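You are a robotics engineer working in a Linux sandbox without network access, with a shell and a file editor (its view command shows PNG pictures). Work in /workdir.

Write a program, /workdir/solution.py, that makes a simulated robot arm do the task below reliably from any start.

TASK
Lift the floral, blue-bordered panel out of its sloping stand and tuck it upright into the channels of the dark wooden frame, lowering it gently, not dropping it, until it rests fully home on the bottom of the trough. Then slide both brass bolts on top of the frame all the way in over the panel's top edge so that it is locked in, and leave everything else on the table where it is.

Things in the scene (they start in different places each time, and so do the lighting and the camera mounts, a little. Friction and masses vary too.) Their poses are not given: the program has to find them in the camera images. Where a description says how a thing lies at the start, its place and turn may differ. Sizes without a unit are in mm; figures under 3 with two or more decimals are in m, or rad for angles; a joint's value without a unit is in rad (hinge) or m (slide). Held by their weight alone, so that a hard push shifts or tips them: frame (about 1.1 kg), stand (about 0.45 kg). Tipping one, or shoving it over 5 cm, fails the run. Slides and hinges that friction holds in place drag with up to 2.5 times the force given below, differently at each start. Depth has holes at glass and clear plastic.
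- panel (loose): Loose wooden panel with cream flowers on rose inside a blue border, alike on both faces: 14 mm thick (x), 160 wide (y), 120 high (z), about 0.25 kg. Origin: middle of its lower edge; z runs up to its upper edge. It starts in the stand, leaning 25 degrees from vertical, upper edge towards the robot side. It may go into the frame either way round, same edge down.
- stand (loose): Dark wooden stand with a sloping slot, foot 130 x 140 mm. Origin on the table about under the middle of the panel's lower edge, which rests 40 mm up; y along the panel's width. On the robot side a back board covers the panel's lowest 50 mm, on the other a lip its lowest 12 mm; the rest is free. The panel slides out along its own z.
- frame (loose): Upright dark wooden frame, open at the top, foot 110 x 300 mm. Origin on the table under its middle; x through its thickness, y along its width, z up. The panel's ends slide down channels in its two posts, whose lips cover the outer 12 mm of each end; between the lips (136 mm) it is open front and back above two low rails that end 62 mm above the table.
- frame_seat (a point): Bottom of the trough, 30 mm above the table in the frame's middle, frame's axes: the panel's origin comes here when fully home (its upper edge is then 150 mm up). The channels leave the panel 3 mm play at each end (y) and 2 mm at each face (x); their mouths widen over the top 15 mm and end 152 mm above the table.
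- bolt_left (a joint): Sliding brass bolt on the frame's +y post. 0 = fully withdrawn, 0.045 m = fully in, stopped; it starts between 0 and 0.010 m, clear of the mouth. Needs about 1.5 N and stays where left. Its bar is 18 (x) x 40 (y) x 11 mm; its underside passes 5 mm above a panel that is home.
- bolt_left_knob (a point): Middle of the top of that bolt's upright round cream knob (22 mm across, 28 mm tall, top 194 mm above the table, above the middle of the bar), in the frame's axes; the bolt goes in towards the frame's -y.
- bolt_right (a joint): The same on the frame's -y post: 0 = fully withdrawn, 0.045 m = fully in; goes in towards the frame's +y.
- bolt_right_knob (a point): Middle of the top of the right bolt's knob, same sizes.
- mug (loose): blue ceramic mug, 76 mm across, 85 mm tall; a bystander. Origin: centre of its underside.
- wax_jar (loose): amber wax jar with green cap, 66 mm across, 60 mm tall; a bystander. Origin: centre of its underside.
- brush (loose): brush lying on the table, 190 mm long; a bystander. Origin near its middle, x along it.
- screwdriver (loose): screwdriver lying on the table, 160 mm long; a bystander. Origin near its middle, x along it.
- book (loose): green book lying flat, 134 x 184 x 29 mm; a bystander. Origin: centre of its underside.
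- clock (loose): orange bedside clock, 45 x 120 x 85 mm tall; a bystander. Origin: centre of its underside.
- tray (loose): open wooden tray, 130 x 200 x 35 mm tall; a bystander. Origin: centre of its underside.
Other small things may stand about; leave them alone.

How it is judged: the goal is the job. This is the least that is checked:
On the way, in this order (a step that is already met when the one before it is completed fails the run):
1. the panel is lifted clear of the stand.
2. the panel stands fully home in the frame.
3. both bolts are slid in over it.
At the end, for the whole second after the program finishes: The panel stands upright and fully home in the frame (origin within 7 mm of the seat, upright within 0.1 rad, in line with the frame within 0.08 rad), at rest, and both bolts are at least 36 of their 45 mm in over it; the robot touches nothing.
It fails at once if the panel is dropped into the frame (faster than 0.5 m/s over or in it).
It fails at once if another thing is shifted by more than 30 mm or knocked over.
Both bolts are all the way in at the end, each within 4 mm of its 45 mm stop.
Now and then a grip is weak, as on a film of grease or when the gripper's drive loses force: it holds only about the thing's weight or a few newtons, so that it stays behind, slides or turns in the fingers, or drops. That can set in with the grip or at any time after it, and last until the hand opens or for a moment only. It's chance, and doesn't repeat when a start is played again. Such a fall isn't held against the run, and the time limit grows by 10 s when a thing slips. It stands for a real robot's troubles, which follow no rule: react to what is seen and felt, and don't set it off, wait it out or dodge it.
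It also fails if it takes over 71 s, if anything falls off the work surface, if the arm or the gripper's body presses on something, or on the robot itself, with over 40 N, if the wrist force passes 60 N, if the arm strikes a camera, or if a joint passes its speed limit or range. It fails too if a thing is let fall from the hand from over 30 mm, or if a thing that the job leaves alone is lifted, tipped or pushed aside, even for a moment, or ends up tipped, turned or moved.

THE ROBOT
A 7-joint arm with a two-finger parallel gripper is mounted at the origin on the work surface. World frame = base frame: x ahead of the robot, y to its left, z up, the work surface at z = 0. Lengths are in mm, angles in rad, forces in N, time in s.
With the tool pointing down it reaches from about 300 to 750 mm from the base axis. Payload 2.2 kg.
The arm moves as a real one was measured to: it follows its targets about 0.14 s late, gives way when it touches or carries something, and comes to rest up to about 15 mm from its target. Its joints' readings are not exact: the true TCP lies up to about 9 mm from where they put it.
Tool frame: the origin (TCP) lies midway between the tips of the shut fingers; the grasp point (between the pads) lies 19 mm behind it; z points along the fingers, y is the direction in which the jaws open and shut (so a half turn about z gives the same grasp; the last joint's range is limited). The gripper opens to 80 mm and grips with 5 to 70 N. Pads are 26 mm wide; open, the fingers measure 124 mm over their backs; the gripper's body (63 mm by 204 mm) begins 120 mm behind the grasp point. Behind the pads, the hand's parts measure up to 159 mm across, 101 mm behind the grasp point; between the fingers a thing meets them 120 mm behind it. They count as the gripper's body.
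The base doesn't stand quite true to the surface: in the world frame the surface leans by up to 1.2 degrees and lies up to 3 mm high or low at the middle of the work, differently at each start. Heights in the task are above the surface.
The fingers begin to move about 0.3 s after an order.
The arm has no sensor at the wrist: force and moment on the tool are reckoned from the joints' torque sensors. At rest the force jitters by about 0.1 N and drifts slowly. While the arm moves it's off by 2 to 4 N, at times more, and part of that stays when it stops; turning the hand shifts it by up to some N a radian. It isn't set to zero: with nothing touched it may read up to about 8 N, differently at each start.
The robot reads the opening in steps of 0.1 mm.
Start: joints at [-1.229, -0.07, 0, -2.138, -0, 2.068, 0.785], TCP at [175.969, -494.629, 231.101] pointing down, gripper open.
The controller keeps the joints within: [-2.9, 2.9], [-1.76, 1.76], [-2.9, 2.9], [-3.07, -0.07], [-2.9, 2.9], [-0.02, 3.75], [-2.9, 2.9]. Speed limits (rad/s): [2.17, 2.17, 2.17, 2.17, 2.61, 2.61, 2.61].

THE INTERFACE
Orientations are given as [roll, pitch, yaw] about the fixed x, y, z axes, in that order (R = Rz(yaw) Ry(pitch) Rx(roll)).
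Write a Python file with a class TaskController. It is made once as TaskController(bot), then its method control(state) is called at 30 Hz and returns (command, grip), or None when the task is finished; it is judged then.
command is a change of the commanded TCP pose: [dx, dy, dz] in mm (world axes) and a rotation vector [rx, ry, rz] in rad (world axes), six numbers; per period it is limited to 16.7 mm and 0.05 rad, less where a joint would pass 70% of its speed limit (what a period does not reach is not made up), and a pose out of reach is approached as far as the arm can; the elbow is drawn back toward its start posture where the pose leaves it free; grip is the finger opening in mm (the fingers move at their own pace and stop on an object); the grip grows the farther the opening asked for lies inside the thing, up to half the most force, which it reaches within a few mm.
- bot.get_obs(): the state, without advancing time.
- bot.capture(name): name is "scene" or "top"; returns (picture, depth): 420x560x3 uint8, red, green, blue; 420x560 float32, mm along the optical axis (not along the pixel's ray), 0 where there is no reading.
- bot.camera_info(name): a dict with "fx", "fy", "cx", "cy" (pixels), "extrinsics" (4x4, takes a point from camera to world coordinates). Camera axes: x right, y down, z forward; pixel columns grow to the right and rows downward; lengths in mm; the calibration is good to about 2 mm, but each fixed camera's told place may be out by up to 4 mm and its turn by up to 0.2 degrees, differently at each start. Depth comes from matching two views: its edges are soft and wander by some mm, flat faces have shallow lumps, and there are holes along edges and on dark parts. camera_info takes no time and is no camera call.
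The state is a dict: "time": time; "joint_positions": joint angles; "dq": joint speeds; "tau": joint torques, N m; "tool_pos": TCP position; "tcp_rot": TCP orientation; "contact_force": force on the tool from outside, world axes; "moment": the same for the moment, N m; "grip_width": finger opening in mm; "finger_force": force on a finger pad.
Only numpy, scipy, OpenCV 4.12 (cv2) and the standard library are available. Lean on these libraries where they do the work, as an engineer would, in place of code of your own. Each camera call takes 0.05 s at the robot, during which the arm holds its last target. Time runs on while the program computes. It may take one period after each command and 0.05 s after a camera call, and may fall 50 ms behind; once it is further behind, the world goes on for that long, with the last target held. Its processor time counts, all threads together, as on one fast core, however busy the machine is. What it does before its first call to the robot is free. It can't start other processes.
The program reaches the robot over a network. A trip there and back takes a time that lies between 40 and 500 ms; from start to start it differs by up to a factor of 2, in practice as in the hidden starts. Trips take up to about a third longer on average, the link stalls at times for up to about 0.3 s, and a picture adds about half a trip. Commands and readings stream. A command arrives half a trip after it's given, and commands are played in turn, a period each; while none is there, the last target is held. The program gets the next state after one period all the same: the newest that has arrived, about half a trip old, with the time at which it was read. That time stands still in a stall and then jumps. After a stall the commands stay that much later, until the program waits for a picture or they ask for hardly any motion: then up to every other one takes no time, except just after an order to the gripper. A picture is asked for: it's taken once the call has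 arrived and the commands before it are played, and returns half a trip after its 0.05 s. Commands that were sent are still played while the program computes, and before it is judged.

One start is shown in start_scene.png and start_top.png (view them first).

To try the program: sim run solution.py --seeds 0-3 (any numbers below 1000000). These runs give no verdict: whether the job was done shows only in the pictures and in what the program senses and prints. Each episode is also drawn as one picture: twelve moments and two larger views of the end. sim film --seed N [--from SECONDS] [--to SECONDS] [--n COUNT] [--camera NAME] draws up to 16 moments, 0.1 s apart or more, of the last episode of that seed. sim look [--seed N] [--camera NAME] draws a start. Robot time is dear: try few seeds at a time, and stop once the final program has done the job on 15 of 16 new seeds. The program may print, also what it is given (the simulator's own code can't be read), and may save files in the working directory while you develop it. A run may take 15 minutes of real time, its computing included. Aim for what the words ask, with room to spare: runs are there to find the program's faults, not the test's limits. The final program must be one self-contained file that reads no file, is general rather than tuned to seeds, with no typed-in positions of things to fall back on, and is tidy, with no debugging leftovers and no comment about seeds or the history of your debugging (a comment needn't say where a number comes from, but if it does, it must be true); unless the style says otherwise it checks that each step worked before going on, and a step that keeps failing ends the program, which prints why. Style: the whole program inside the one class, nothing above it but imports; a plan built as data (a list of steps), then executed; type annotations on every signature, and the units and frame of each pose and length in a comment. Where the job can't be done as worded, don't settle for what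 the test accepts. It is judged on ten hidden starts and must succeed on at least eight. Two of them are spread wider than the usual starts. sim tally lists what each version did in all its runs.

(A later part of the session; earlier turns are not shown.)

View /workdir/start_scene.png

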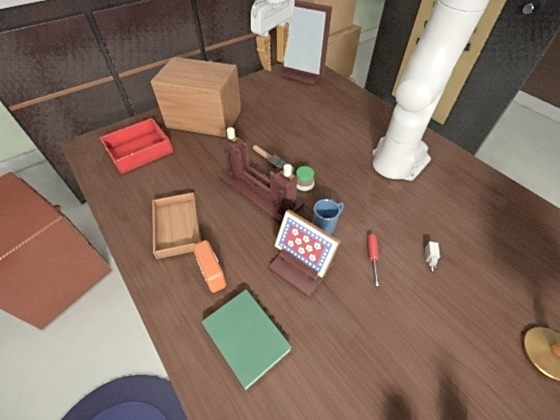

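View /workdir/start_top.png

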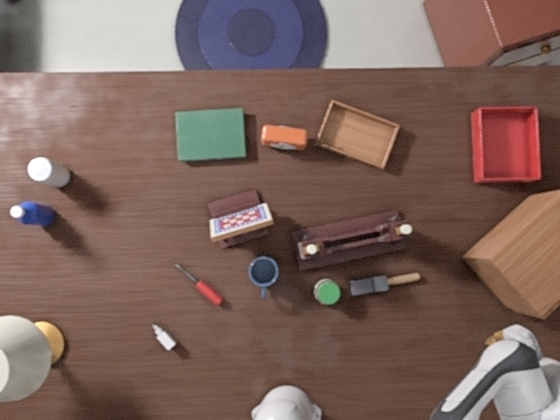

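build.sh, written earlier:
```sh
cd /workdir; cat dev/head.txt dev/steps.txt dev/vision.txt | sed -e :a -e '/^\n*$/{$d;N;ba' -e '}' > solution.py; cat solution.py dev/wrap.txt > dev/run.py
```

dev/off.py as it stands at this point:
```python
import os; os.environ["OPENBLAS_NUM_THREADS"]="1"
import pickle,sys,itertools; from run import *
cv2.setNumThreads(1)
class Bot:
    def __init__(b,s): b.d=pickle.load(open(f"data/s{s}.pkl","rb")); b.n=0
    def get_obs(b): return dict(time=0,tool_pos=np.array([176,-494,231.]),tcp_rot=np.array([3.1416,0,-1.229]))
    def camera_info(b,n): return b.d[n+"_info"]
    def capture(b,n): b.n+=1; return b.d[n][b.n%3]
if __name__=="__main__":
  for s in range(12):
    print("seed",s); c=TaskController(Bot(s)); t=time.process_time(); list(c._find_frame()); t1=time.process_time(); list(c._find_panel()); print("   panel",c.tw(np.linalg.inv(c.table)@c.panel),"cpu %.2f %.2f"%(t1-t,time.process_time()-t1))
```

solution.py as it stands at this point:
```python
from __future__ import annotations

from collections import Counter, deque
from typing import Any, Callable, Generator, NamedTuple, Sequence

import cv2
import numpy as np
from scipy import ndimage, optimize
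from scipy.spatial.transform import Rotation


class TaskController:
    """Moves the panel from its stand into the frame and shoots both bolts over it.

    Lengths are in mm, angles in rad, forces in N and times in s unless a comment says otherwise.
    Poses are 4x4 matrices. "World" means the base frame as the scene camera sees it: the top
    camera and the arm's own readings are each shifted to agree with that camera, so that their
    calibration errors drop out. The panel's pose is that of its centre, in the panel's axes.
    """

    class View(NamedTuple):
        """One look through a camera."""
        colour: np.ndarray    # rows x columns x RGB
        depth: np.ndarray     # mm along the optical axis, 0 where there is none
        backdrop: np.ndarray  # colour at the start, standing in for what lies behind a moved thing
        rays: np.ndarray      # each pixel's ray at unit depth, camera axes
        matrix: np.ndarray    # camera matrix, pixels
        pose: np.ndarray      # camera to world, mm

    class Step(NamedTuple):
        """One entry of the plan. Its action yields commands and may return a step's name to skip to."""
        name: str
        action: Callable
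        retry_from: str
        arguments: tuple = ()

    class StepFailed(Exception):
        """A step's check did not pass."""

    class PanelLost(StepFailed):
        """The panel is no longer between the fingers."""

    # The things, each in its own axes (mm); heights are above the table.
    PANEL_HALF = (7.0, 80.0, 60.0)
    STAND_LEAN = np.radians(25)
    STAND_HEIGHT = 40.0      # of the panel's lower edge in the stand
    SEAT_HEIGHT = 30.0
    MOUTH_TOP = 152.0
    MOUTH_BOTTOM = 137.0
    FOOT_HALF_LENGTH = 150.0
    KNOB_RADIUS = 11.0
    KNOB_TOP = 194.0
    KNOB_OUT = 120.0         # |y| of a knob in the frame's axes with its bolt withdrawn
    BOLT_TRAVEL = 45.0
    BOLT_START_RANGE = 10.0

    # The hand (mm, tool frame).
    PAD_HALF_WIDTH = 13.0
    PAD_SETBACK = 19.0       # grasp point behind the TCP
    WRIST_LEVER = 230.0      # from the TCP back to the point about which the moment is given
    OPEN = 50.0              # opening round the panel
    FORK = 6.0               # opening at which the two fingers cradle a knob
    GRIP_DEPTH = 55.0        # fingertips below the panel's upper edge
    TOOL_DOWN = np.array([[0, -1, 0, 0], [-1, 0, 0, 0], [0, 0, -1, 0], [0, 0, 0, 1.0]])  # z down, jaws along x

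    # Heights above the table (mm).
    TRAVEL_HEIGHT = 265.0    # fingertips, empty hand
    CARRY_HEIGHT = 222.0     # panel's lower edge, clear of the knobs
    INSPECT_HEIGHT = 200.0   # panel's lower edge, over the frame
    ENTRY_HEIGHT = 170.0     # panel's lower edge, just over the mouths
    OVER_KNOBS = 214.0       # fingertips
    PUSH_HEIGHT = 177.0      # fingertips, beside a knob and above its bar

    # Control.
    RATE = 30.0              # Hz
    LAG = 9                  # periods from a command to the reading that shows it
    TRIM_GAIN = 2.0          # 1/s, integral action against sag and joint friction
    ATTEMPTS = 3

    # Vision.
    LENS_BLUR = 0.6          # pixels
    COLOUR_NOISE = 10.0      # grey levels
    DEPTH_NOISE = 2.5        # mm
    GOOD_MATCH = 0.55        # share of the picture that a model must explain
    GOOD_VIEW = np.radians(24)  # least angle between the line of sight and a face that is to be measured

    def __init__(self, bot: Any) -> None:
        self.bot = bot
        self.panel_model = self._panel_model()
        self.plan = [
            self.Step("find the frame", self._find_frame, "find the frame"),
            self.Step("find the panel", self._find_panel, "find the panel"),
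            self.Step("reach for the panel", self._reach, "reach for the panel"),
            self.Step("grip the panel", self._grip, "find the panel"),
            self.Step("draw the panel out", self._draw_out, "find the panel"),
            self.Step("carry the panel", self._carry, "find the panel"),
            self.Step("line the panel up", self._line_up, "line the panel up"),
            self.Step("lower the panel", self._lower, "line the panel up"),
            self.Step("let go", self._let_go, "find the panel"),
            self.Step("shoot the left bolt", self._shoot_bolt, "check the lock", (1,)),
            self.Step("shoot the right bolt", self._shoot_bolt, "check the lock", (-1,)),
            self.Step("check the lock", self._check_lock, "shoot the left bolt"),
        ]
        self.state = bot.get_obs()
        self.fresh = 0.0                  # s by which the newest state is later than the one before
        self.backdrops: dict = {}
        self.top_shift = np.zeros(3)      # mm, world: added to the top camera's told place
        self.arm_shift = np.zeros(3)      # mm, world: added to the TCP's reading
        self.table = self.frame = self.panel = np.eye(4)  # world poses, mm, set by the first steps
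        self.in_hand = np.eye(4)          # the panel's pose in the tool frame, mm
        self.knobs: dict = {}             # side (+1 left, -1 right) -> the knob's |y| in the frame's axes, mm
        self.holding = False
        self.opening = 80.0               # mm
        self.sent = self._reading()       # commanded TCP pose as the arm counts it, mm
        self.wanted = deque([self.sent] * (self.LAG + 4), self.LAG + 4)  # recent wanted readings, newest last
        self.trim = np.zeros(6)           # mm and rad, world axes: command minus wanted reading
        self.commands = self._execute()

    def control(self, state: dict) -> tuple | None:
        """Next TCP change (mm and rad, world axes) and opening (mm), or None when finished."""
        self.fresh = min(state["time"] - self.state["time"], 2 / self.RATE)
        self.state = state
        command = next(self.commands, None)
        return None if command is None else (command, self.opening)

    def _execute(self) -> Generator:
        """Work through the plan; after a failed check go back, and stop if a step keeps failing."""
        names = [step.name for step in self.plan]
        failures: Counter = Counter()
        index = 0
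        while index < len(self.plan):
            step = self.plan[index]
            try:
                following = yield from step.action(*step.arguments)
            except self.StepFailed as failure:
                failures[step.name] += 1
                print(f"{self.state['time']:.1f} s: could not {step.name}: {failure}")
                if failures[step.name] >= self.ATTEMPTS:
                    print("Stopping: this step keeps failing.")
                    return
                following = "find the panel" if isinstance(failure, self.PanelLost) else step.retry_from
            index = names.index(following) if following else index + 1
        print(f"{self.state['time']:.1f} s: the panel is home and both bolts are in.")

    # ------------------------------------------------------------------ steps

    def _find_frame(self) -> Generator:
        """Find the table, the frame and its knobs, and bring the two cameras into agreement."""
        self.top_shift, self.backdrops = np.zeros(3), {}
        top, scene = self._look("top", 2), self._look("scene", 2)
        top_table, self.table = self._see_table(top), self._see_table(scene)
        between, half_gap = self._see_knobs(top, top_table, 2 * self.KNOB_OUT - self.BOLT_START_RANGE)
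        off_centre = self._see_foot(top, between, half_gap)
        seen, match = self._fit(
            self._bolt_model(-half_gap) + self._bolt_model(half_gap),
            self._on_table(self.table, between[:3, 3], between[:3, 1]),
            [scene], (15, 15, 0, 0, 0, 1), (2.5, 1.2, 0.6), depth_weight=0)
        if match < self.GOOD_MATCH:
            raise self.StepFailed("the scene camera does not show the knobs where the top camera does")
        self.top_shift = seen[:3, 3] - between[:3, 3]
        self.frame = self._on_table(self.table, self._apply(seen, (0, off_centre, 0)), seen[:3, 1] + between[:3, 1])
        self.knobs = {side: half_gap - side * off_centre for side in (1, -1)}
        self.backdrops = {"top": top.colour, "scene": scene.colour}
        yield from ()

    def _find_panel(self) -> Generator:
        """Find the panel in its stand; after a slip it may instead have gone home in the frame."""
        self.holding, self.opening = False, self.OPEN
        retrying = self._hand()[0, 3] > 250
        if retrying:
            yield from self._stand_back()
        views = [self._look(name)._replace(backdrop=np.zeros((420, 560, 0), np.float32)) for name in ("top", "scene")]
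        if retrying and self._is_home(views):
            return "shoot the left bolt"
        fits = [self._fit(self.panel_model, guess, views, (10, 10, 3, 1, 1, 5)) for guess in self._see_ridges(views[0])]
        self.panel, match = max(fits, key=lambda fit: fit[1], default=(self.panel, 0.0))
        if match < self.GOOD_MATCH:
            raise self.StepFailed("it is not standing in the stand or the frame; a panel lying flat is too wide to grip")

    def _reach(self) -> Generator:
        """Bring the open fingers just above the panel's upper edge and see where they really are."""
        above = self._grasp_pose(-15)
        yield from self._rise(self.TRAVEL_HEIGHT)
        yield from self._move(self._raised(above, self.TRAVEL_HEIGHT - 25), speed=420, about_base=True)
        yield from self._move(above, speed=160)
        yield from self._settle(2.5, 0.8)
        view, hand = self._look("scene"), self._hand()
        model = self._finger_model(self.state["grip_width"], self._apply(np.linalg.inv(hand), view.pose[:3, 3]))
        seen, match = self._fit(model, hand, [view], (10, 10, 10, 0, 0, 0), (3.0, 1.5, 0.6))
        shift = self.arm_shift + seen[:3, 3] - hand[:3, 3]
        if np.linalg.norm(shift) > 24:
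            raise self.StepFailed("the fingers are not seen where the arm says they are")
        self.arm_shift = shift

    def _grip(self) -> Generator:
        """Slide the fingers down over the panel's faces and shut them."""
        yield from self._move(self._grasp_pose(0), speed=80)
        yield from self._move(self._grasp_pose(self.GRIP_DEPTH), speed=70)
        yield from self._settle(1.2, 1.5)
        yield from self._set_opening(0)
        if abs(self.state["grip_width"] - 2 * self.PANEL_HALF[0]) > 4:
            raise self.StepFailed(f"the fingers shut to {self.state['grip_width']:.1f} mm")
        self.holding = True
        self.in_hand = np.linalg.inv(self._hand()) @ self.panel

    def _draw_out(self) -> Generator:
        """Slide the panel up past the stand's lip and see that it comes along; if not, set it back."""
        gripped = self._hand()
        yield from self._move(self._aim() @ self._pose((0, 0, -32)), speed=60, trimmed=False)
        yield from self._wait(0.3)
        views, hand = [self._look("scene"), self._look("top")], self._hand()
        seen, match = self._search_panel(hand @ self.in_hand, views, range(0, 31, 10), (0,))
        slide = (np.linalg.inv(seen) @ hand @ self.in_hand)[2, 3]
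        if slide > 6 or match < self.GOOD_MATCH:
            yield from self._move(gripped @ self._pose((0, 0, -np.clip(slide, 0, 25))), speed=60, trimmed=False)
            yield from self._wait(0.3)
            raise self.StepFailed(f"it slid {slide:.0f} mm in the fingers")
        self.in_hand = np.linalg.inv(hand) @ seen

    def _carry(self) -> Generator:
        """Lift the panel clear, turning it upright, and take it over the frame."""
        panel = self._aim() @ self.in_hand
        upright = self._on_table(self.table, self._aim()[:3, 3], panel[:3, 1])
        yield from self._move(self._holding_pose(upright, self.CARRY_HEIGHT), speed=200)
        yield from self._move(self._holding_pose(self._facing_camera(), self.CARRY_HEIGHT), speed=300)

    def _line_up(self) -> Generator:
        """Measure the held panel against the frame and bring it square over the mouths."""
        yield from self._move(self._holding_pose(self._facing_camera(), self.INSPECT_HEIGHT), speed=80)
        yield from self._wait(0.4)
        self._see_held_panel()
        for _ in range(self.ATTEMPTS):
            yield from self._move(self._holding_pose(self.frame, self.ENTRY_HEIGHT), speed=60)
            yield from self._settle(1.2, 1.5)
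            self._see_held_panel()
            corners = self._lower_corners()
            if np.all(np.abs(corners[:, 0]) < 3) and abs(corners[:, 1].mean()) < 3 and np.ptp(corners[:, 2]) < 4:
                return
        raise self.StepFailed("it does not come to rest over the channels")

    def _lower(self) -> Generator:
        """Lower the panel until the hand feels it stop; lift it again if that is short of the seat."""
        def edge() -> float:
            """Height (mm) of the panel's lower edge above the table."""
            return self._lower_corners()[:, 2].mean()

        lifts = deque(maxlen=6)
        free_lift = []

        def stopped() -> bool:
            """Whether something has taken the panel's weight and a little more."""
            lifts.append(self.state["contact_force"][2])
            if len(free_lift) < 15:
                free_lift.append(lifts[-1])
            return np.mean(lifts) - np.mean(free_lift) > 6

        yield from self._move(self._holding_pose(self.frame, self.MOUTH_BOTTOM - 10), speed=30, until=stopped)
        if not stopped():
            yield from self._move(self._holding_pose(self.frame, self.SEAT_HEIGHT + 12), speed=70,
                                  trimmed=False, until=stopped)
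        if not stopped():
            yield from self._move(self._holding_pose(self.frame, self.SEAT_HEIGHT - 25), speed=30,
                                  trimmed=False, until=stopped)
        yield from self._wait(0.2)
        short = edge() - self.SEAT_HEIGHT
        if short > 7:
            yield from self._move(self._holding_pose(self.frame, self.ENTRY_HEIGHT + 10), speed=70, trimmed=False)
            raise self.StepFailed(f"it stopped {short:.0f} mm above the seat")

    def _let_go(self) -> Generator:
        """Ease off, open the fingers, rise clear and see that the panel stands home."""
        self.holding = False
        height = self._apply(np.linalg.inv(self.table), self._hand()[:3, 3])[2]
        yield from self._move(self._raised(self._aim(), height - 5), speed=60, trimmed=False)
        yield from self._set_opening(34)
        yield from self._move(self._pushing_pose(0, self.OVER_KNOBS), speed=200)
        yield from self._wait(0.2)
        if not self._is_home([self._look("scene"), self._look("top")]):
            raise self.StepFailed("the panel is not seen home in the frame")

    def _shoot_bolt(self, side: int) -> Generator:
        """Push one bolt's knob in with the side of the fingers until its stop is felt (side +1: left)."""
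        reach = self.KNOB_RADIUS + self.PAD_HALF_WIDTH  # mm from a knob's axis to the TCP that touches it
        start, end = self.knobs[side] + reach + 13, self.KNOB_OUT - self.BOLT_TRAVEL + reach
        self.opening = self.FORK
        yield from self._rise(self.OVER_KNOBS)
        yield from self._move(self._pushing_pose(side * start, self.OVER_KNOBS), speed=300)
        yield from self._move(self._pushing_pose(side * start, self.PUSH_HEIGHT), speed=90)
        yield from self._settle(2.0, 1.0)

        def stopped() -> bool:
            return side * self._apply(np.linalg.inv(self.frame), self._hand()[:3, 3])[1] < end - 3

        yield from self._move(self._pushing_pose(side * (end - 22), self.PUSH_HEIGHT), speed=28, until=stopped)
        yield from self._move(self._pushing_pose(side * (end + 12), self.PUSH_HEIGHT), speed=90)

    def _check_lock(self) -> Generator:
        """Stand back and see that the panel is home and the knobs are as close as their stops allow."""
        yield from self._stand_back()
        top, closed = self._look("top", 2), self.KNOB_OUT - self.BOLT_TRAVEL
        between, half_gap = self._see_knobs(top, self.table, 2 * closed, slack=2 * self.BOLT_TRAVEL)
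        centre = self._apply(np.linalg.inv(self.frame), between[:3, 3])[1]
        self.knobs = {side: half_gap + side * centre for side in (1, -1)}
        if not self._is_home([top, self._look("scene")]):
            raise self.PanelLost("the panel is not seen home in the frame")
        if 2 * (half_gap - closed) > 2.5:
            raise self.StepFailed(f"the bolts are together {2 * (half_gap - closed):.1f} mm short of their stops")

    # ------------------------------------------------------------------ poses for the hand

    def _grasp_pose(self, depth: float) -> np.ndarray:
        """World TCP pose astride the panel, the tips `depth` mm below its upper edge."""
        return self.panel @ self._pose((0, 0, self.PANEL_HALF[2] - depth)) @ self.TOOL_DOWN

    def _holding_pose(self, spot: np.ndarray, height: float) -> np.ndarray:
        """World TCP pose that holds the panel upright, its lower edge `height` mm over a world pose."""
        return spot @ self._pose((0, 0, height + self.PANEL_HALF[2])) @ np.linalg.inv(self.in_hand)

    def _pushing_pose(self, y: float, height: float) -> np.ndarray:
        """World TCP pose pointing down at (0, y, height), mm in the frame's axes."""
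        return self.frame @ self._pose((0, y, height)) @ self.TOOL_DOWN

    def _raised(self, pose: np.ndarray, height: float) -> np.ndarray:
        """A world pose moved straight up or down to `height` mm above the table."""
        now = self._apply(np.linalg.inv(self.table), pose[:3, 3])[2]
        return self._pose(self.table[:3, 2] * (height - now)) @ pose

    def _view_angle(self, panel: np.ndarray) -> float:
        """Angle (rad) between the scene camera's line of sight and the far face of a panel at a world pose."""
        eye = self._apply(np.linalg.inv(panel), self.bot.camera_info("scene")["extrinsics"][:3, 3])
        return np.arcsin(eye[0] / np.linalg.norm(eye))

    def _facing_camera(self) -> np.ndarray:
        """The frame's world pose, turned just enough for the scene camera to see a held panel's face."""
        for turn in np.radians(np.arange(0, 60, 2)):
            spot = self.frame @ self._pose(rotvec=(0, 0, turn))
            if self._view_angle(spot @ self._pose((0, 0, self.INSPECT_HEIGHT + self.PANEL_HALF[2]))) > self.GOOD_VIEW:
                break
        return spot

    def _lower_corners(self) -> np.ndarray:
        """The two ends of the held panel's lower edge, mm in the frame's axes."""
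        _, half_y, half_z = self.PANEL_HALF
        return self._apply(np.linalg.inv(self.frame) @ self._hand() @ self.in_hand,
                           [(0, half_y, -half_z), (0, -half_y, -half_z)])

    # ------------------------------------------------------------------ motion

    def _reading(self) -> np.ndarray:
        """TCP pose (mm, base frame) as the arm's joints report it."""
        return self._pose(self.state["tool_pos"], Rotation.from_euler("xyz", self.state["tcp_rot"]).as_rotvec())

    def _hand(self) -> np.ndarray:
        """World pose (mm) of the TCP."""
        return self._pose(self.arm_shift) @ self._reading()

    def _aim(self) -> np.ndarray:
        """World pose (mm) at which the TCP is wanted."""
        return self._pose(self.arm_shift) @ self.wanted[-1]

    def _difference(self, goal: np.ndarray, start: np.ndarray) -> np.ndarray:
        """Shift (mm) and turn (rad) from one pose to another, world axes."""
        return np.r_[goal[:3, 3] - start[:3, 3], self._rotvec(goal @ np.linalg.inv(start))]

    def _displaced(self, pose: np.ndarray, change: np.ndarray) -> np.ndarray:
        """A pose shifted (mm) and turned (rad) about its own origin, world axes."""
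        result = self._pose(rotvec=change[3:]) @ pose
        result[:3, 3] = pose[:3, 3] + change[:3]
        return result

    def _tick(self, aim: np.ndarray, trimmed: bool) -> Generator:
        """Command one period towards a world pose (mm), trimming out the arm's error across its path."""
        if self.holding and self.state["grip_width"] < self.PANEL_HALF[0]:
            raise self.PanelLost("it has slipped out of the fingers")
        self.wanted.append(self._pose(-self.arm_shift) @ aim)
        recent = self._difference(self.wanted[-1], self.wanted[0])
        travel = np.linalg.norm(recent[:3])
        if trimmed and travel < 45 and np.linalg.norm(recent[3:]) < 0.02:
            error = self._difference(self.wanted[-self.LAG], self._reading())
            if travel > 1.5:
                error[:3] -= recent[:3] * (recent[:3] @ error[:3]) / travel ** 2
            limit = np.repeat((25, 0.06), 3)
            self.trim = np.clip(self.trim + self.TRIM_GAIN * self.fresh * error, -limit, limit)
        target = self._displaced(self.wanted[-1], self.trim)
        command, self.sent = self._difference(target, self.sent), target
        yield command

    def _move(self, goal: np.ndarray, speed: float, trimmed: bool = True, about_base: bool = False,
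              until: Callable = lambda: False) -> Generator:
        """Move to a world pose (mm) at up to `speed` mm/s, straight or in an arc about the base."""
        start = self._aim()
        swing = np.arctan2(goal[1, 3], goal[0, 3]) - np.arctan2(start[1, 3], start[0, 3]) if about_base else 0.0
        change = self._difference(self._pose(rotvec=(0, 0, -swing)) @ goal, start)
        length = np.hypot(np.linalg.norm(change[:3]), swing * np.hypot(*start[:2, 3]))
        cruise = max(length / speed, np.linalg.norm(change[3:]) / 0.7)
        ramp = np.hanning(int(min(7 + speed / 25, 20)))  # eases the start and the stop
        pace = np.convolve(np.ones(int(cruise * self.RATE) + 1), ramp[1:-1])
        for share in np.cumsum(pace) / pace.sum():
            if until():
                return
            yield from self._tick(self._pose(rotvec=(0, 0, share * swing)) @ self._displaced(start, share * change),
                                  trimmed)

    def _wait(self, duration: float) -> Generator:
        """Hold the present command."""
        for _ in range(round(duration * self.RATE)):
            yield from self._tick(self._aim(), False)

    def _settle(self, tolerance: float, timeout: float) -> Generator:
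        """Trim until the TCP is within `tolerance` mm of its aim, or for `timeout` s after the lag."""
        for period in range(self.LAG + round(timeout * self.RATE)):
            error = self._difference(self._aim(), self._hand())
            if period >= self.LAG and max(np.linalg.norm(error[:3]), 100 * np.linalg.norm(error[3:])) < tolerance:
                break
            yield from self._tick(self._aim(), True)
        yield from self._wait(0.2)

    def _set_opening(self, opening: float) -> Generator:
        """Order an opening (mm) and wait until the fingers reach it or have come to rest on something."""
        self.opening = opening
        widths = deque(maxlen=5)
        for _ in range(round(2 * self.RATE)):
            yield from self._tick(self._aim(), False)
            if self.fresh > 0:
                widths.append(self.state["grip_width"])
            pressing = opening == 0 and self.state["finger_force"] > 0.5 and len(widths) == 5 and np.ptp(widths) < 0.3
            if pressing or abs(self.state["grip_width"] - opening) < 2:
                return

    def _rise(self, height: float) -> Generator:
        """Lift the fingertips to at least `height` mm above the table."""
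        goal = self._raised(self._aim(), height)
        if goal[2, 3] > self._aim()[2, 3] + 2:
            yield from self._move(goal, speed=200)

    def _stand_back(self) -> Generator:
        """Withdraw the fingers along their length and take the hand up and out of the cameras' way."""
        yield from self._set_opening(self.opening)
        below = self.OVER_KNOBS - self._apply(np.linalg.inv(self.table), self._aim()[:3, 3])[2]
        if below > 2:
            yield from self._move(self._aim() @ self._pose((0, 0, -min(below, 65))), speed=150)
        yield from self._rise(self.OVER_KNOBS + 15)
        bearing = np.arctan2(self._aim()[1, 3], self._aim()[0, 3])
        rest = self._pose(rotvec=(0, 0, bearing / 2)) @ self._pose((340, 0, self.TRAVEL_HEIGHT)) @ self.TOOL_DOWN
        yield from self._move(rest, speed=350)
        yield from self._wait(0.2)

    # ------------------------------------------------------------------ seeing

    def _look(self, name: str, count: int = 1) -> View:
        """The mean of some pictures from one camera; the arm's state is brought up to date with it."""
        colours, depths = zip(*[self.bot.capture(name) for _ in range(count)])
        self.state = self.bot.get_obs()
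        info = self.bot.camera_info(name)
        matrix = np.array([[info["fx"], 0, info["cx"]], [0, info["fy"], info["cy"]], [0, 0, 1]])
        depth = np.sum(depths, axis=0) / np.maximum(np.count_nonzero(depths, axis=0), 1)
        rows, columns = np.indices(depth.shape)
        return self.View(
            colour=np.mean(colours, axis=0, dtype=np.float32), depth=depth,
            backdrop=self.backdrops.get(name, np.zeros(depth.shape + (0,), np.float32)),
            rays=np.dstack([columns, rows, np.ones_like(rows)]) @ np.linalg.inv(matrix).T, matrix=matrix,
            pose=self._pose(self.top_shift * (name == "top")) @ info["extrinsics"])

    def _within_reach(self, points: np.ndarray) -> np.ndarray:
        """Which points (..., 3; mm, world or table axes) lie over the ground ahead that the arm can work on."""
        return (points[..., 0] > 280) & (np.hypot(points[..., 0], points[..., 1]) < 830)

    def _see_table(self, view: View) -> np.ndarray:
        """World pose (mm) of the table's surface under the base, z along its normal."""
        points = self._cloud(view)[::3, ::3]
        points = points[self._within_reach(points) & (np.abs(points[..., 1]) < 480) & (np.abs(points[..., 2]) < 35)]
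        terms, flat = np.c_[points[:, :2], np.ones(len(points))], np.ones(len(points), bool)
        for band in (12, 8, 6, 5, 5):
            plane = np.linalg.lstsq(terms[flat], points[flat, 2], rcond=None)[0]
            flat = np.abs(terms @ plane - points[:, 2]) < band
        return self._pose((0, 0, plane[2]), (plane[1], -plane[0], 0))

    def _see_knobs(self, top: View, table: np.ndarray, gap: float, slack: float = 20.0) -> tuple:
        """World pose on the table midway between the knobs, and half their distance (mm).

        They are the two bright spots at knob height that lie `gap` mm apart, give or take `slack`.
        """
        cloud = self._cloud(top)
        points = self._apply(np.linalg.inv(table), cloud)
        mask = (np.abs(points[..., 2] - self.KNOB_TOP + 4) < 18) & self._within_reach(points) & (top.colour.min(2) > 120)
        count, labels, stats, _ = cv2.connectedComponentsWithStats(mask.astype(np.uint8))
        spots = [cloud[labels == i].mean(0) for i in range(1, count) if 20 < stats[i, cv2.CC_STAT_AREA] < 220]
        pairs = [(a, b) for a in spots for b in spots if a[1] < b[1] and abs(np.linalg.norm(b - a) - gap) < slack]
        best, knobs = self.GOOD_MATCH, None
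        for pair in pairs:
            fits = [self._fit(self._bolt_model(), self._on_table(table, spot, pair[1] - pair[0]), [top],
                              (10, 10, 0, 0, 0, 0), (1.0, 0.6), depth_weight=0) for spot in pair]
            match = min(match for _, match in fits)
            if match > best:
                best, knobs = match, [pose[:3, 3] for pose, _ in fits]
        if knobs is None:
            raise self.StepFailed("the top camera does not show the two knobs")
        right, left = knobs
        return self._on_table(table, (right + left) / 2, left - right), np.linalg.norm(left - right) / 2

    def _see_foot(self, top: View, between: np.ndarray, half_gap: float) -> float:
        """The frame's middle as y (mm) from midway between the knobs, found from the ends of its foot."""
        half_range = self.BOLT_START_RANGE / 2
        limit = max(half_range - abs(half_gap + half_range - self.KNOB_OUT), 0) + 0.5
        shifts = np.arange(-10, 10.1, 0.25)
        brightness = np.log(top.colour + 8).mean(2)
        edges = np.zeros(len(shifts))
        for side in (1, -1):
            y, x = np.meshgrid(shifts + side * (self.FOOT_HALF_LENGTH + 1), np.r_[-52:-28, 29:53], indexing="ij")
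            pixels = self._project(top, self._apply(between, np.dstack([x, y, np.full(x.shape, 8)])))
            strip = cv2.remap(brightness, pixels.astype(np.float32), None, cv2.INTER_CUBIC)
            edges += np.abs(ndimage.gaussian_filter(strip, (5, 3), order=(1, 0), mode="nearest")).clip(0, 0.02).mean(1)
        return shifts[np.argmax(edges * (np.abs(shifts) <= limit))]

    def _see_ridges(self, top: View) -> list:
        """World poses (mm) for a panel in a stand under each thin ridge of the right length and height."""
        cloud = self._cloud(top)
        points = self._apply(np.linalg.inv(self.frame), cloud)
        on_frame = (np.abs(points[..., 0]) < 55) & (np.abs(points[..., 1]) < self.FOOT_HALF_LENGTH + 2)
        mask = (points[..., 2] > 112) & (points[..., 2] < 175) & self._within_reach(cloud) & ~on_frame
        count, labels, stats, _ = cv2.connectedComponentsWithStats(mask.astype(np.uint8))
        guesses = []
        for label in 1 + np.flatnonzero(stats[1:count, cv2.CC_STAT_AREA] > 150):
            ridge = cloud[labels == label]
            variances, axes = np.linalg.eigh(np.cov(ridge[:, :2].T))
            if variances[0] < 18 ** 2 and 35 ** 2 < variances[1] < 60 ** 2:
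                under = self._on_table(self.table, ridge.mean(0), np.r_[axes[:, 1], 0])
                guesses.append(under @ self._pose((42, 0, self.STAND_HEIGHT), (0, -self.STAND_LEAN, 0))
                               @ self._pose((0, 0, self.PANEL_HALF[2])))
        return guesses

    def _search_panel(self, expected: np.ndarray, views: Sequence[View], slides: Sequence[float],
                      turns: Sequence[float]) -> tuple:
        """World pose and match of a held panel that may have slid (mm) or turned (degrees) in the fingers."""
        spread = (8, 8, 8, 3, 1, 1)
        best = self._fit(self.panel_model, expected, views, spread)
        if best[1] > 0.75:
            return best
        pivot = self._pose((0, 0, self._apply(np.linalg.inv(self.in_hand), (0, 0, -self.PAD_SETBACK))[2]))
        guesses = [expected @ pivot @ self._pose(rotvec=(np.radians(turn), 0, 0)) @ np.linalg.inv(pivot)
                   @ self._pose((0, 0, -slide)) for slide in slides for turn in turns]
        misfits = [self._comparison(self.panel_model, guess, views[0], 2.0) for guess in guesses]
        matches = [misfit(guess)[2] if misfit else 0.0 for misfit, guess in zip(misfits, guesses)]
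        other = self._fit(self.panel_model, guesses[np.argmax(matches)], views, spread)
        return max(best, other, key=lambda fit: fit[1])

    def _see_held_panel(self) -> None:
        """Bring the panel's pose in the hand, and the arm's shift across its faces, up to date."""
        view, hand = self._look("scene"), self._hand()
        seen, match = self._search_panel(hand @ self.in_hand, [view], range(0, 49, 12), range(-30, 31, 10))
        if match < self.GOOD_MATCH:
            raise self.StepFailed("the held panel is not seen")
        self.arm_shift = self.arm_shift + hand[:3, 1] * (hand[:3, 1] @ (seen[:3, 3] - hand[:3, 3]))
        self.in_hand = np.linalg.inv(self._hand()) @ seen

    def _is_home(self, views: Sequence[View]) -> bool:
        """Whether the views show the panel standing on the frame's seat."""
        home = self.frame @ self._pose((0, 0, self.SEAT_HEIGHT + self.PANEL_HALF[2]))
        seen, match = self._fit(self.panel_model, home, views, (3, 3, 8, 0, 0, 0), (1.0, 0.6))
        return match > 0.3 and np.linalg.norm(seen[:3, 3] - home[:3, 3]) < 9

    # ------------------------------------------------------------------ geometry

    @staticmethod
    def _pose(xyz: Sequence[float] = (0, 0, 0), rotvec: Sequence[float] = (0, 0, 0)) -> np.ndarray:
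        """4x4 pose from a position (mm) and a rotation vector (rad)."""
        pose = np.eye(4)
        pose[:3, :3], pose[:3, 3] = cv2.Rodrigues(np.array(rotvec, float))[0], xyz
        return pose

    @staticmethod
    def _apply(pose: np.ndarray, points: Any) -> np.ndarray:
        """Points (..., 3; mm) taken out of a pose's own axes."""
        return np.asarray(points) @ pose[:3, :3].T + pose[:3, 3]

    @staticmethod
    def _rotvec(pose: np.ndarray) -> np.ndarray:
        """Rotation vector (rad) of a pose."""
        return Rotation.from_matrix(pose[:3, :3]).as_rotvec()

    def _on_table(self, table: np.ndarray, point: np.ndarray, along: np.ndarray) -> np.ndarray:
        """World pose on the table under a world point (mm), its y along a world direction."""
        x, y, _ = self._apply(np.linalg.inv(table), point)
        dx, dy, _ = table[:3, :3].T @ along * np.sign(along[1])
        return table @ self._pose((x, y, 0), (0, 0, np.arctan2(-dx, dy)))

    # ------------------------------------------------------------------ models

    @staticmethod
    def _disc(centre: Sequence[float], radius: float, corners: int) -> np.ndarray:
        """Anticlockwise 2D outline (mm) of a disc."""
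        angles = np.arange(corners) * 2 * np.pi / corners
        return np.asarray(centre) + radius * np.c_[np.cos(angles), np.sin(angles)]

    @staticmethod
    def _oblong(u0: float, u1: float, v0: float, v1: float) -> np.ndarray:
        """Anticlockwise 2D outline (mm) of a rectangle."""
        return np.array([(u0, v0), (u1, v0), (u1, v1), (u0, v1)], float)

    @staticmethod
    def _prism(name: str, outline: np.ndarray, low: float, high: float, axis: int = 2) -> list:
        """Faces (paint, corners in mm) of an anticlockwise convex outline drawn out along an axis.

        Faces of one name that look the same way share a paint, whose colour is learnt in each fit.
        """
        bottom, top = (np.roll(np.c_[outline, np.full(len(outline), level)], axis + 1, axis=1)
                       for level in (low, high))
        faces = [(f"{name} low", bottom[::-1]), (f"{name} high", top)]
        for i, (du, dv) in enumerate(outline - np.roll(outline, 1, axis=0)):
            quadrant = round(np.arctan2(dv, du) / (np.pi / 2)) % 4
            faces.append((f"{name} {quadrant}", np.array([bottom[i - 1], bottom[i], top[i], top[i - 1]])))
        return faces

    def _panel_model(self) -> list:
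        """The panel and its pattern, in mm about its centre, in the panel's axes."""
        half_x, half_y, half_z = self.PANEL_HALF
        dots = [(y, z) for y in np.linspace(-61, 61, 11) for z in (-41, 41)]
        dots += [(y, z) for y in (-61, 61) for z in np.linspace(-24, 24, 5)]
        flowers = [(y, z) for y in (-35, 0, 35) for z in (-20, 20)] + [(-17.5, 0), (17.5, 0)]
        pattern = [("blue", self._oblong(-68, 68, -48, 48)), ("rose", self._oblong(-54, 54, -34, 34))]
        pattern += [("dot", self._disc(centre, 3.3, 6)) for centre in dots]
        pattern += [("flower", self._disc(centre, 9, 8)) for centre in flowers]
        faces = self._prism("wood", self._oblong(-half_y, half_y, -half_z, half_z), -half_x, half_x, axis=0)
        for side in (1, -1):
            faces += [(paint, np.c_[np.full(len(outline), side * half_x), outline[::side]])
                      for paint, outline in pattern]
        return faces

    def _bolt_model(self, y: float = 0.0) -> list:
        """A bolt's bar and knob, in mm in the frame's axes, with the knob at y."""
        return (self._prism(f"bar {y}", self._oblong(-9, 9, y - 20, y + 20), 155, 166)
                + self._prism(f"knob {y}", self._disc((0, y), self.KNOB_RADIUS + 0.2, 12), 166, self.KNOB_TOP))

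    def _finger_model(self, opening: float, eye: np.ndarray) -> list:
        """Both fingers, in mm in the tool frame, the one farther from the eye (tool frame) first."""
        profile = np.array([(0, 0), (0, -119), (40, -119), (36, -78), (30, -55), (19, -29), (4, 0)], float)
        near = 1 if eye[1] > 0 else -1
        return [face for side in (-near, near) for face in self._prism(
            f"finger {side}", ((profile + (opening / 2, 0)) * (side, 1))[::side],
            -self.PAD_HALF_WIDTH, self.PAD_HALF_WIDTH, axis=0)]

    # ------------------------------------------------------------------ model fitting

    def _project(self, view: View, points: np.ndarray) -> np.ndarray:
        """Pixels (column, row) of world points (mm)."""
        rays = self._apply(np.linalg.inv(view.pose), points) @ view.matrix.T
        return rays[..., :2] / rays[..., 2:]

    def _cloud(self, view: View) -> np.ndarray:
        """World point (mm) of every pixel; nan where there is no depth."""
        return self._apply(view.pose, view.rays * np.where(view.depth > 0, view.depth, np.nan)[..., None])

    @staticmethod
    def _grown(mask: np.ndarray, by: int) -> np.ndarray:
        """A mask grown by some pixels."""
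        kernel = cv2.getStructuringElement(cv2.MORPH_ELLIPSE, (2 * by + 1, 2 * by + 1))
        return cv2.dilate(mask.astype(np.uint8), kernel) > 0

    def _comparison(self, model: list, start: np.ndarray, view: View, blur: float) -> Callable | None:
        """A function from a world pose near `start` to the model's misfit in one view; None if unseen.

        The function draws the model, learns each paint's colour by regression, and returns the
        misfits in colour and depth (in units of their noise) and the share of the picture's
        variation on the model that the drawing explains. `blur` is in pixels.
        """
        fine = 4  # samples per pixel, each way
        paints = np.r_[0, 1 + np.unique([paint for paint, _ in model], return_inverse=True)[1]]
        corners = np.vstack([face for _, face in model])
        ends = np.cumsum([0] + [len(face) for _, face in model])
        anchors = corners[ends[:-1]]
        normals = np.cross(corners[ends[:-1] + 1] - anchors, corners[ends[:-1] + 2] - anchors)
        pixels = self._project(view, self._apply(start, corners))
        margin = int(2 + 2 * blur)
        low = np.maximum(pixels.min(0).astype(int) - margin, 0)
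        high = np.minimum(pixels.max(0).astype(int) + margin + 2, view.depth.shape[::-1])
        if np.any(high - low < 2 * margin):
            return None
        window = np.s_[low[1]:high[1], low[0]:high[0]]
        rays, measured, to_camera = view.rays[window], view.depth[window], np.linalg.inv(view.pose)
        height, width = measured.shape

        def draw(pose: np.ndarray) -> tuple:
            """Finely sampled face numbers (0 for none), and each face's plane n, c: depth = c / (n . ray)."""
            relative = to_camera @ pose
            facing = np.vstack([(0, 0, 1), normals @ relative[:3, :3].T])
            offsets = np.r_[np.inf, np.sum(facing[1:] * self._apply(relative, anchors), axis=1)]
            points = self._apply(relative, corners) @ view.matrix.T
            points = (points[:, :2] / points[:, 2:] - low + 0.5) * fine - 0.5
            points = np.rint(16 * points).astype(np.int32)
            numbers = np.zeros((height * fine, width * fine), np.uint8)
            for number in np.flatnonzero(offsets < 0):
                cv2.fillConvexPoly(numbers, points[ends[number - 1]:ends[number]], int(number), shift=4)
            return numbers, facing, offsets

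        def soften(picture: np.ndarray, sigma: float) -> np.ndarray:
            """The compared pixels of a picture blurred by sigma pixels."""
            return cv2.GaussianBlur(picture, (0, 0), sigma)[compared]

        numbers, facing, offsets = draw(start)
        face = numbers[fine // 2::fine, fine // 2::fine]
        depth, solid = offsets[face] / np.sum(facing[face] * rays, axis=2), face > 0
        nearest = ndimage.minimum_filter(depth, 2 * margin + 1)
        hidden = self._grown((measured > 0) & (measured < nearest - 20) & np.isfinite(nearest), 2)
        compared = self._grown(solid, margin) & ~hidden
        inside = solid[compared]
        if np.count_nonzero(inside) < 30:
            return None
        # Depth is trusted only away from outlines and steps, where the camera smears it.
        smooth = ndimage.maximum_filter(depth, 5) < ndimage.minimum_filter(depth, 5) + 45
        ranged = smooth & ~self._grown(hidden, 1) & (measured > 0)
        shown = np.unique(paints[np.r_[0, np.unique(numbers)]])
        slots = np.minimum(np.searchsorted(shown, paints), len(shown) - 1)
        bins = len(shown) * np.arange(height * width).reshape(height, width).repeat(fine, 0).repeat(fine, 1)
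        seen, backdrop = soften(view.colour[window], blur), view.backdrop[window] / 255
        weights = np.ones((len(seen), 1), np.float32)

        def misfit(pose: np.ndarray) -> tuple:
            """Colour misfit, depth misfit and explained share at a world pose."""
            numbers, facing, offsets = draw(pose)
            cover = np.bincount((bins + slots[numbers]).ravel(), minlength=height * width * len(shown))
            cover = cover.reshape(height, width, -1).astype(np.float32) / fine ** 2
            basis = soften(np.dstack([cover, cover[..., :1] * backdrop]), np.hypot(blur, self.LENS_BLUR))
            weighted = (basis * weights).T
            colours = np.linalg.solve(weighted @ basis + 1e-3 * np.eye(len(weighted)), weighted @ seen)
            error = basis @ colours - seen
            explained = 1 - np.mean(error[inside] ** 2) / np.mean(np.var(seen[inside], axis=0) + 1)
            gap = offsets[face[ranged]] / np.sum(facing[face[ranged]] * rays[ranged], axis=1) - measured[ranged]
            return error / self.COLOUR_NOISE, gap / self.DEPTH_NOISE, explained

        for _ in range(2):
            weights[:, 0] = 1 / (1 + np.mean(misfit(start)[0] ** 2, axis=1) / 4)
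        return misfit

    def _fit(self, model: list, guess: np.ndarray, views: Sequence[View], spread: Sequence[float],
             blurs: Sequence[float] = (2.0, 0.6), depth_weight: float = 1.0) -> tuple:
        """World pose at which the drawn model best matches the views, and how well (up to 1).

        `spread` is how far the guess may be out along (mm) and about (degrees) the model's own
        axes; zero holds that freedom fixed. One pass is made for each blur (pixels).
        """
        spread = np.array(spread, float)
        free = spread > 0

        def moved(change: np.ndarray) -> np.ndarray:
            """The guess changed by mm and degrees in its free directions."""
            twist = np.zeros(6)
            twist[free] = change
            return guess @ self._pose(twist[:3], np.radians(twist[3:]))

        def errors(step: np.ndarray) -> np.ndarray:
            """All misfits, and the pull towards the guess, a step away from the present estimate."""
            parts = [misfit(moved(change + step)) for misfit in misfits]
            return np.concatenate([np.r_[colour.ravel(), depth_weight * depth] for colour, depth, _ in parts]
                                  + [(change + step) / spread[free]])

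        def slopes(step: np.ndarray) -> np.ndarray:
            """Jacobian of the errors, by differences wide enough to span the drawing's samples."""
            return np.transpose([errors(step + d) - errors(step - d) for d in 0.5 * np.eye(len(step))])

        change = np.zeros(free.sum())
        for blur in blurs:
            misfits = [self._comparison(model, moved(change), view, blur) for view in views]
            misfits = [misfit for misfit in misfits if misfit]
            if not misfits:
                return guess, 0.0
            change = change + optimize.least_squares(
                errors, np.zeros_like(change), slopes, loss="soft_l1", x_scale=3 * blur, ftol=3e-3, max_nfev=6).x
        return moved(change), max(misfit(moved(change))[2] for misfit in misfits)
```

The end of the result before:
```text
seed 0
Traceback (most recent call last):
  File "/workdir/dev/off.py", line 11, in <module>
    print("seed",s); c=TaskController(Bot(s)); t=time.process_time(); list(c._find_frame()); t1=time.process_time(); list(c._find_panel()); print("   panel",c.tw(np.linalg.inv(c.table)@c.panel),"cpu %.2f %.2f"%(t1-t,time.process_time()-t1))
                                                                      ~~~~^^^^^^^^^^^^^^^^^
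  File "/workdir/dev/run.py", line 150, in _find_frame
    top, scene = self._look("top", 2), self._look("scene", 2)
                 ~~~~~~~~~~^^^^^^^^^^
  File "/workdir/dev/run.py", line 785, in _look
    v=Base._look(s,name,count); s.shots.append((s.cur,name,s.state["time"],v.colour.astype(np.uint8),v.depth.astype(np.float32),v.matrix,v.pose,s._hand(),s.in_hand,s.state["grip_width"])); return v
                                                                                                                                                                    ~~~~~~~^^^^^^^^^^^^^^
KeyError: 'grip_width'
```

```bash
cd /workdir; sed -i 's/dict(time=0,/dict(time=0,grip_width=80,/' dev/off.py; python3 dev/off.py
```

```text
seed 0
     knobs half gap 116.2 [539.2 -81.6   2.4   0.6   0.1 -12.3]
     foot -4.25
     fit panel q 0.76 [-1.8  5.6  0.8 -1.3  1.3 -1.9] cpu 0.24 view 48
   panel [477.4 308.5  94.4   5.7 -23.2  29.3] cpu 0.15 0.27
seed 1
     knobs half gap 114.2 [633.6 236.7  -2.9   0.2   0.9  11.5]
     foot 4.5
     fit panel q 0.73 [-1.2 -2.   0.2  0.1  0.6  0.1] cpu 0.19 view 37
   panel [472.4 -84.   94.1  -1.3 -24.4  -6.3] cpu 0.22 0.22
seed 2
     knobs half gap 115.1 [ 536.7 -293.3   -4.4    0.8   -0.4  -10.2]
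     foot 1.5
     fit panel q 0.71 [ 0.5 11.6 -3.2 -0.   1.4 -0.2] cpu 0.23 view 39
   panel [517.2 153.2  91.7  -2.2 -23.6 -10.9] cpu 0.14 0.25
seed 3
     knobs half gap 112.8 [618.2 143.4   1.6   0.2  -1.2   2.2]
     foot -0.25
     fit panel q 0.78 [ 0.6 -4.2  1.4  0.8  0.8  1. ] cpu 0.12 view 19
   panel [ 519.  -179.8   95.9   -5.2  -23.9  -25.9] cpu 0.18 0.14
seed 4
     knobs half gap 110.7 [565.3 -48.4   3.9  -0.4   0.8 -10.7]
     foot -0.5
     fit panel q 0.74 [-1.8  1.2  1.8  0.7  1.1  1.2] cpu 0.17 view 42
   panel [502.  256.5  95.3  -3.  -23.8 -15. ] cpu 0.12 0.19
seed 5
     knobs half gap 115.7 [489.3 -69.8  -9.4   1.    0.1 -12.3]
     foot -2.5
     fit panel q 0.77 [-1.6  7.1  2.2  0.7  0.7  1.3] cpu 0.24 view 43
   panel [545.1 284.3  95.7  -1.2 -24.3  -6.1] cpu 0.14 0.26
seed 6
     knobs half gap 114.8 [511.8 215.7   9.1  -0.    0.7  10.2]
     foot -2.75
     fit panel q 0.80 [-2.2 -1.2  3.3 -1.9  0.2 -2. ] cpu 0.16 view 27
   panel [ 556.3 -218.3   96.4   -2.8  -24.7   -8.5] cpu 0.19 0.19
seed 7
     knobs half gap 116.2 [496.1 217.4   0.5   1.   -0.7  -6.6]
     foot -2.5
     fit panel q 0.71 [-1.2  0.9  2.3  0.5  0.8  0.4] cpu 0.16 view 41
   panel [569.8 -47.9  96.    2.4 -24.1   9.7] cpu 0.19 0.19
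seed 8
     knobs half gap 115.3 [ 612.9 -216.5    2.8   -0.1    0.4    7.2]
     foot -3.5
     fit panel q 0.69 [-2.2  3.1  3.6  1.6  0.6  1.7] cpu 0.24 view 45
   panel [531.9 174.8  96.7   0.1 -24.5  -2.9] cpu 0.15 0.26
seed 9
     knobs half gap 111.1 [641.6 168.9 -10.5  -0.4   0.6   7.1]
     foot -0.75
     fit panel q 0.75 [ 0.7  0.4 -1.4 -1.1  1.2 -1.9] cpu 0.20 view 30
   panel [678.  -85.2  93.4   0.4 -23.8   3.1] cpu 0.20 0.22
seed 10
     knobs half gap 115.0 [546.2 274.8  -1.2   0.5   0.7   3.3]
     foot 1.0
     fit panel q 0.72 [-2.2  2.5  1.4 -0.4  1.  -0.9] cpu 0.19 view 51
   panel [ 501.4 -173.7   94.7    4.6  -23.7   21.7] cpu 0.15 0.22
seed 11
     knobs half gap 118.3 [612.8 154.3  -2.1  -0.4  -0.4  -8.4]
     foot 1.5
     fit panel q 0.62 [-2.4 -1.9  2.7 -0.8  1.6 -1.4] cpu 0.16 view 32
   panel [ 531.9 -130.8   95.8   -0.9  -23.4   -3.8] cpu 0.13 0.18
```

```bash
cd /workdir; python3 - <<'E'
s=open("dev/steps.txt").read()
a=s.index("        fits = [self._fit(self.panel_model, guess, views, (10, 10, 3"); b=s.index("        if match < self.GOOD_MATCH:\n            raise self.StepFailed(\"it is not standing")
s=s[:a]+'''        in_stand = (self._pose((0, 0, self.STAND_HEIGHT), (0, -self.STAND_LEAN, 0))
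                    @ self._pose((0, 0, self.PANEL_HALF[2])))
        lip = self._prism("lip", self._oblong(7, 15, -60, 60), -self.PANEL_HALF[2] - 8, -self.PANEL_HALF[2] + 12)
        model = [(paint, self._apply(in_stand, corners)) for paint, corners in self.panel_model + lip]
        spread = (10, 10, 5, 3, 3, 5) if retrying else (10, 10, 0, 0, 0, 5)
        fits = [self._fit(model, guess, views, spread) for guess in self._see_stands(views[0])]
        stand, match = max(fits, key=lambda fit: fit[1], default=(self.table, 0.0))
        self.panel = stand @ in_stand
'''+s[b:]
s=s.replace('''_see_ridges(self, top: View) -> list:
        """World poses (mm) for a panel in a stand under each thin ridge of the right length and height."""''','''_see_stands(self, top: View) -> list:
        """Rough world poses (mm) of a stand under each thin ridge that could be the leaning panel."""''')
s=s.replace('''                guesses.append(under @ self._pose((42, 0, self.STAND_HEIGHT), (0, -self.STAND_LEAN, 0))
                               @ self._pose((0, 0, self.PANEL_HALF[2])))''','''                guesses.append(under @ self._pose((41, 0, 0)))''')
open("dev/steps.txt","w").write(s)
E
sed -i 's/"panel" if model is s.panel_model/"panel" if len(model)>80/' dev/wrap.txt; sh dev/build.sh; python3 dev/off.py | grep fit; time sim run dev/run.py --seeds 1-2
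```

```text
     fit panel q 0.91 [-0.3  4.7  0.   0.  -0.  -2.3] cpu 0.15 view 21
     fit panel q 0.96 [ 0.4 -1.6  0.  -0.   0.   0.1] cpu 0.10 view 16
     fit panel q 0.93 [ 4.1 12.8  0.  -0.  -0.  -0.3] cpu 0.16 view 15
     fit panel q 0.92 [ 1.9 -4.1  0.   0.  -0.   0.9] cpu 0.10 view -0
     fit panel q 0.89 [-1.   1.6 -0.  -0.   0.   1.5] cpu 0.12 view 16
     fit panel q 0.95 [-1.2  7.7  0.  -0.  -0.   1.5] cpu 0.12 view 16
     fit panel q 0.94 [-1.9 -2.8  0.   0.  -0.  -2.5] cpu 0.10 view 7
     fit panel q 0.94 [-0.6  1.  -0.   0.  -0.   0.6] cpu 0.08 view 18
     fit panel q 0.88 [-2.5  3.5 -0.   0.   0.   2.4] cpu 0.13 view 19
     fit panel q 0.95 [ 3.   0.3 -0.  -0.  -0.  -2. ] cpu 0.10 view 9
     fit panel q 0.93 [-1.   2.2 -0.   0.  -0.  -0.9] cpu 0.09 view 28
     fit panel q 0.92 [-1.1 -2.2 -0.  -0.  -0.  -1.6] cpu 0.09 view 12
seed 1: ran (45.49 s, 1.27 s of it while the program computed)
  peaks (forces smoothed over 0.04 s; joint_speed as a share of its limit): {'wrist_N': 5.12, 'joint_speed': 0.55}
  printed:
    0.0 > find the frame
         knobs half gap 114.2 [634.1 236.6  -2.9   0.2   0.8  11.5]
         foot 4.5
    0.6 > find the panel
         fit panel q 0.96 [ 0.5 -0.1  0.  -0.   0.   0.5] cpu 0.08 view 16
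    1.1 > reach for the panel
         fit fin q 0.69 [-4.6  3.4  1.2  0.   0.   0. ] cpu 0.07 
    6.7 > grip the panel
    9.6 > draw the panel out
         fit panel q 0.89 [ 2.3 -0.2 -1.2  0.4  0.6  0.5] cpu 0.17 view 38
    11.0 > carry the panel
    14.9 > line the panel up
         fit panel q 0.84 [ 2.6  1.2  2.2  0.1 -0.   0.5] cpu 0.15 view 20
         corners [-65.8  39.9 198.5  70.6 -43.8 198.7] shift [-1.   7.6 -2.5] inhand [ 0.   1.8 -4.2  0.2  0.3 -0.2]
         fit panel q 0.77 [-1.5 -2.6 -0.5 -0.3  0.5  0.3] cpu 0.13 view 19
         corners [ -2.9  76.2 169.2  -2.3 -83.8 170.2] shift [-2.5  7.3 -2.5] inhand [ 0.  -0.8 -4.7 -0.1  0.8  0.1]
         fit panel q 0.83 [ 0. -0.  0.  0. -0.  0.] cpu 0.07 view 20
         corners [ -0.5  79.6 169.9  -0.5 -80.4 170. ] shift [-2.5  7.3 -2.5] inhand [ 0.  -0.8 -4.7 -0.1  0.8  0.1]
    20.7 > lower the panel
    25.2 > let go
         fit panel q 0.85 [-0.5  0.2  1.1 -0.  -0.  -0. ] cpu 0.06 view 16
    27.8 > shoot the left bolt
    33.8 > shoot the right bolt
    40.6 > check the lock
         knobs half gap 75.3 [-0.   8.1  0.  -0.  -0.   0.2]
         fit panel q 0.80 [-0.2 -1.9  1.5 -0.  -0.  -0. ] cpu 0.06 view 16
    44.0 s: the panel is home and both bolts are in.
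    saved 636_235
seed 2: ran (50.79 s, 4.55 s of it while the program computed)
  peaks (forces smoothed over 0.04 s; joint_speed as a share of its limit): {'wrist_N': 3.85, 'joint_speed': 0.48}
  printed:
    0.0 > find the frame
         knobs half gap 115.1 [ 536.3 -293.4   -4.6    0.8   -0.3  -10.2]
         foot 1.5
    0.8 > find the panel
         fit panel q 0.94 [ 0.7 -0.6 -0.   0.  -0.   1.3] cpu 0.10 view 15
    1.3 > reach for the panel
         fit fin q 0.74 [-2.7  6.5 -0.1 -0.   0.   0. ] cpu 0.07 
    7.7 > grip the panel
    12.3 > draw the panel out
         fit panel q 0.74 [-1.8 -0.1 -0.1 -0.2  0.1 -0.4] cpu 0.21 view 40
         fit panel q 0.74 [-1.8 -0.1 -0.1 -0.2  0.1 -0.4] cpu 0.20 view 40
    13.7 > carry the panel
    17.5 > line the panel up
         fit panel q 0.71 [ 8.8  3.6 -0.6  0.9  0.   0.5] cpu 0.12 view 24
         fit panel q 0.65 [ 9.2  0.3 18.2  1.5  2.   0.4] cpu 0.12 view 23
         corners [-18.9  86.1 197.5  32.6 -65.2 192.9] shift [ 1.   4.8 -2.6] inhand [ 0.   3.7 -6.8  0.5  0.2  0.2]
         fit panel q 0.64 [-1.2 -2.4 -0.8 -0.4 -0.4  0.6] cpu 0.07 view 11
         fit panel q 0.75 [-6.9 -2.7  7.8  0.8 -0.2 -2.4] cpu 0.08 view 9
         corners [ -4.3  78.2 143.5 -11.5 -81.6 141.4] shift [-5.9  6.2 -2.6] inhand [ -0.    1.2 -35.    1.3   0.1  -2.2]
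         fit panel q 0.63 [ 3.2 -1.5  7.5 -1.3  1.   1.4] cpu 0.10 view 11
         fit panel q 0.61 [5.3 9.5 4.6 6.  6.2 9.2] cpu 0.09 view 8
         corners [  0.5  75.5 174.9   4.8 -84.4 179. ] shift [-2.7  5.7 -2.6] inhand [  0.   -0.6 -27.6   0.1   1.1  -0.7]
         fit panel q 0.78 [ 2.8 -0.5 17.1  0.1 -0.1  2.2] cpu 0.09 view 12
         corners [ -0.7  80.  188.    5.2 -79.9 187.8] shift [ 0.3  5.2 -2.6] inhand [  0.   -1.2 -10.5   0.2   1.    1.5]
    27.3 s: could not line the panel up: it does not come to rest over the channels
    27.3 > line the panel up
         fit panel q 0.71 [ 0.9  4.6  3.7  0.8 -0.5 -1.4] cpu 0.08 view 24
         fit panel q 0.71 [ 0.9  4.6  3.7  0.8 -0.5 -1.4] cpu 0.08 view 24
         corners [-20.8  83.  203.5  23.5 -70.8 202.7] shift [ 1.1  5.3 -2.5] inhand [ 0.   3.5 -6.8  1.   0.5  0.1]
         fit panel q 0.65 [-3.3 -3.7 -1.5 -1.5 -0.   0.3] cpu 0.09 view 11
         fit panel q 0.75 [-5.8 -8.   6.9 -4.5  0.2 -1.9] cpu 0.08 view 9
         corners [  0.5  85.5 147.6  -4.6 -73.7 132.9] shift [-4.8  6.4 -2.6] inhand [  0.    5.7 -36.3   6.5   0.9  -1.8]
         fit panel q 0.74 [ 0.6 -2.4 17.  -2.5 -1.   0.3] cpu 0.09 view 11
         fit panel q 0.67 [0.6 6.6 3.1 7.1 3.6 6.1] cpu 0.08 view 9
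         corners [ -3.1  75.1 183.9  -2.4 -84.7 190.8] shift [-4.   6.2 -2.6] inhand [ -0.    1.4 -19.7   4.   -0.1  -1.5]
         fit panel q 0.69 [ 2.5  1.5 10.8 -2.6  0.2  1.2] cpu 0.07 view 11
         fit panel q 0.61 [ 2.3 -4.9  7.8  0.2  1.8  0.6] cpu 0.09 view 10
         corners [  4.3  77.7 176.7   7.9 -82.1 184.3] shift [-1.6  5.9 -2.6] inhand [-0.   2.  -8.8  1.4  0.1 -0.3]
    38.3 s: could not line the panel up: it does not come to rest over the channels
    38.3 > line the panel up
         fit panel q 0.74 [ 2.9  1.4  2.5 -0.4 -0.1  0.3] cpu 0.12 view 25
         fit panel q 0.74 [ 2.9  1.4  2.5 -0.4 -0.1  0.3] cpu 0.12 view 25
         corners [-17.9  74.4 199.8  32.2 -77.5 201.7] shift [ 1.3  6.3 -2.6] inhand [ 0.   3.3 -6.3  1.  -0.  -0. ]
         fit panel q 0.64 [-1.7 -4.8 -1.  -2.5  0.6  1.1] cpu 0.07 view 11
         fit panel q 0.75 [-5.  -3.7  5.3 -0.4  0.8 -1.4] cpu 0.09 view 9
         corners [ -4.1  76.3 139.7  -8.9 -83.7 140.5] shift [-3.6  7.2 -2.6] inhand [ -0.    0.2 -37.    0.6   0.8  -1.4]
         fit panel q 0.66 [ 2.  -2.2 12.1 -1.2  0.4  1.4] cpu 0.09 view 11
         fit panel q 0.56 [-3.6 -6.7  1.4 14.9  2.8  8.1] cpu 0.08 view 12
         corners [ -1.2  77.  179.6   3.6 -82.9 182.4] shift [-1.5  6.9 -2.6] inhand [ -0.   -2.2 -24.9  -0.6   1.3  -0. ]
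         fit panel q 0.71 [ 1.6 -1.4 14.5  1.6 -0.2  1.5] cpu 0.09 view 12
         fit panel q 0.66 [-2.6  0.3  7.2 -0.7  2.  -0.7] cpu 0.10 view 9
         corners [ -1.2  80.2 187.5   2.6 -79.7 182.8] shift [ 0.4  6.5 -2.5] inhand [  0.   -3.4 -10.5   0.9   1.1   1.4]
    49.1 s: could not line the panel up: it does not come to rest over the channels
    Stopping: this step keeps failing.
    saved 527_-292
seed 1 drawn, picture: /workdir/pics/film_17_1.png
seed 2 drawn, picture: /workdir/pics/film_17_2.png
2 run

real	0m39.397s
user	0m0.028s
sys	0m0.000s
```

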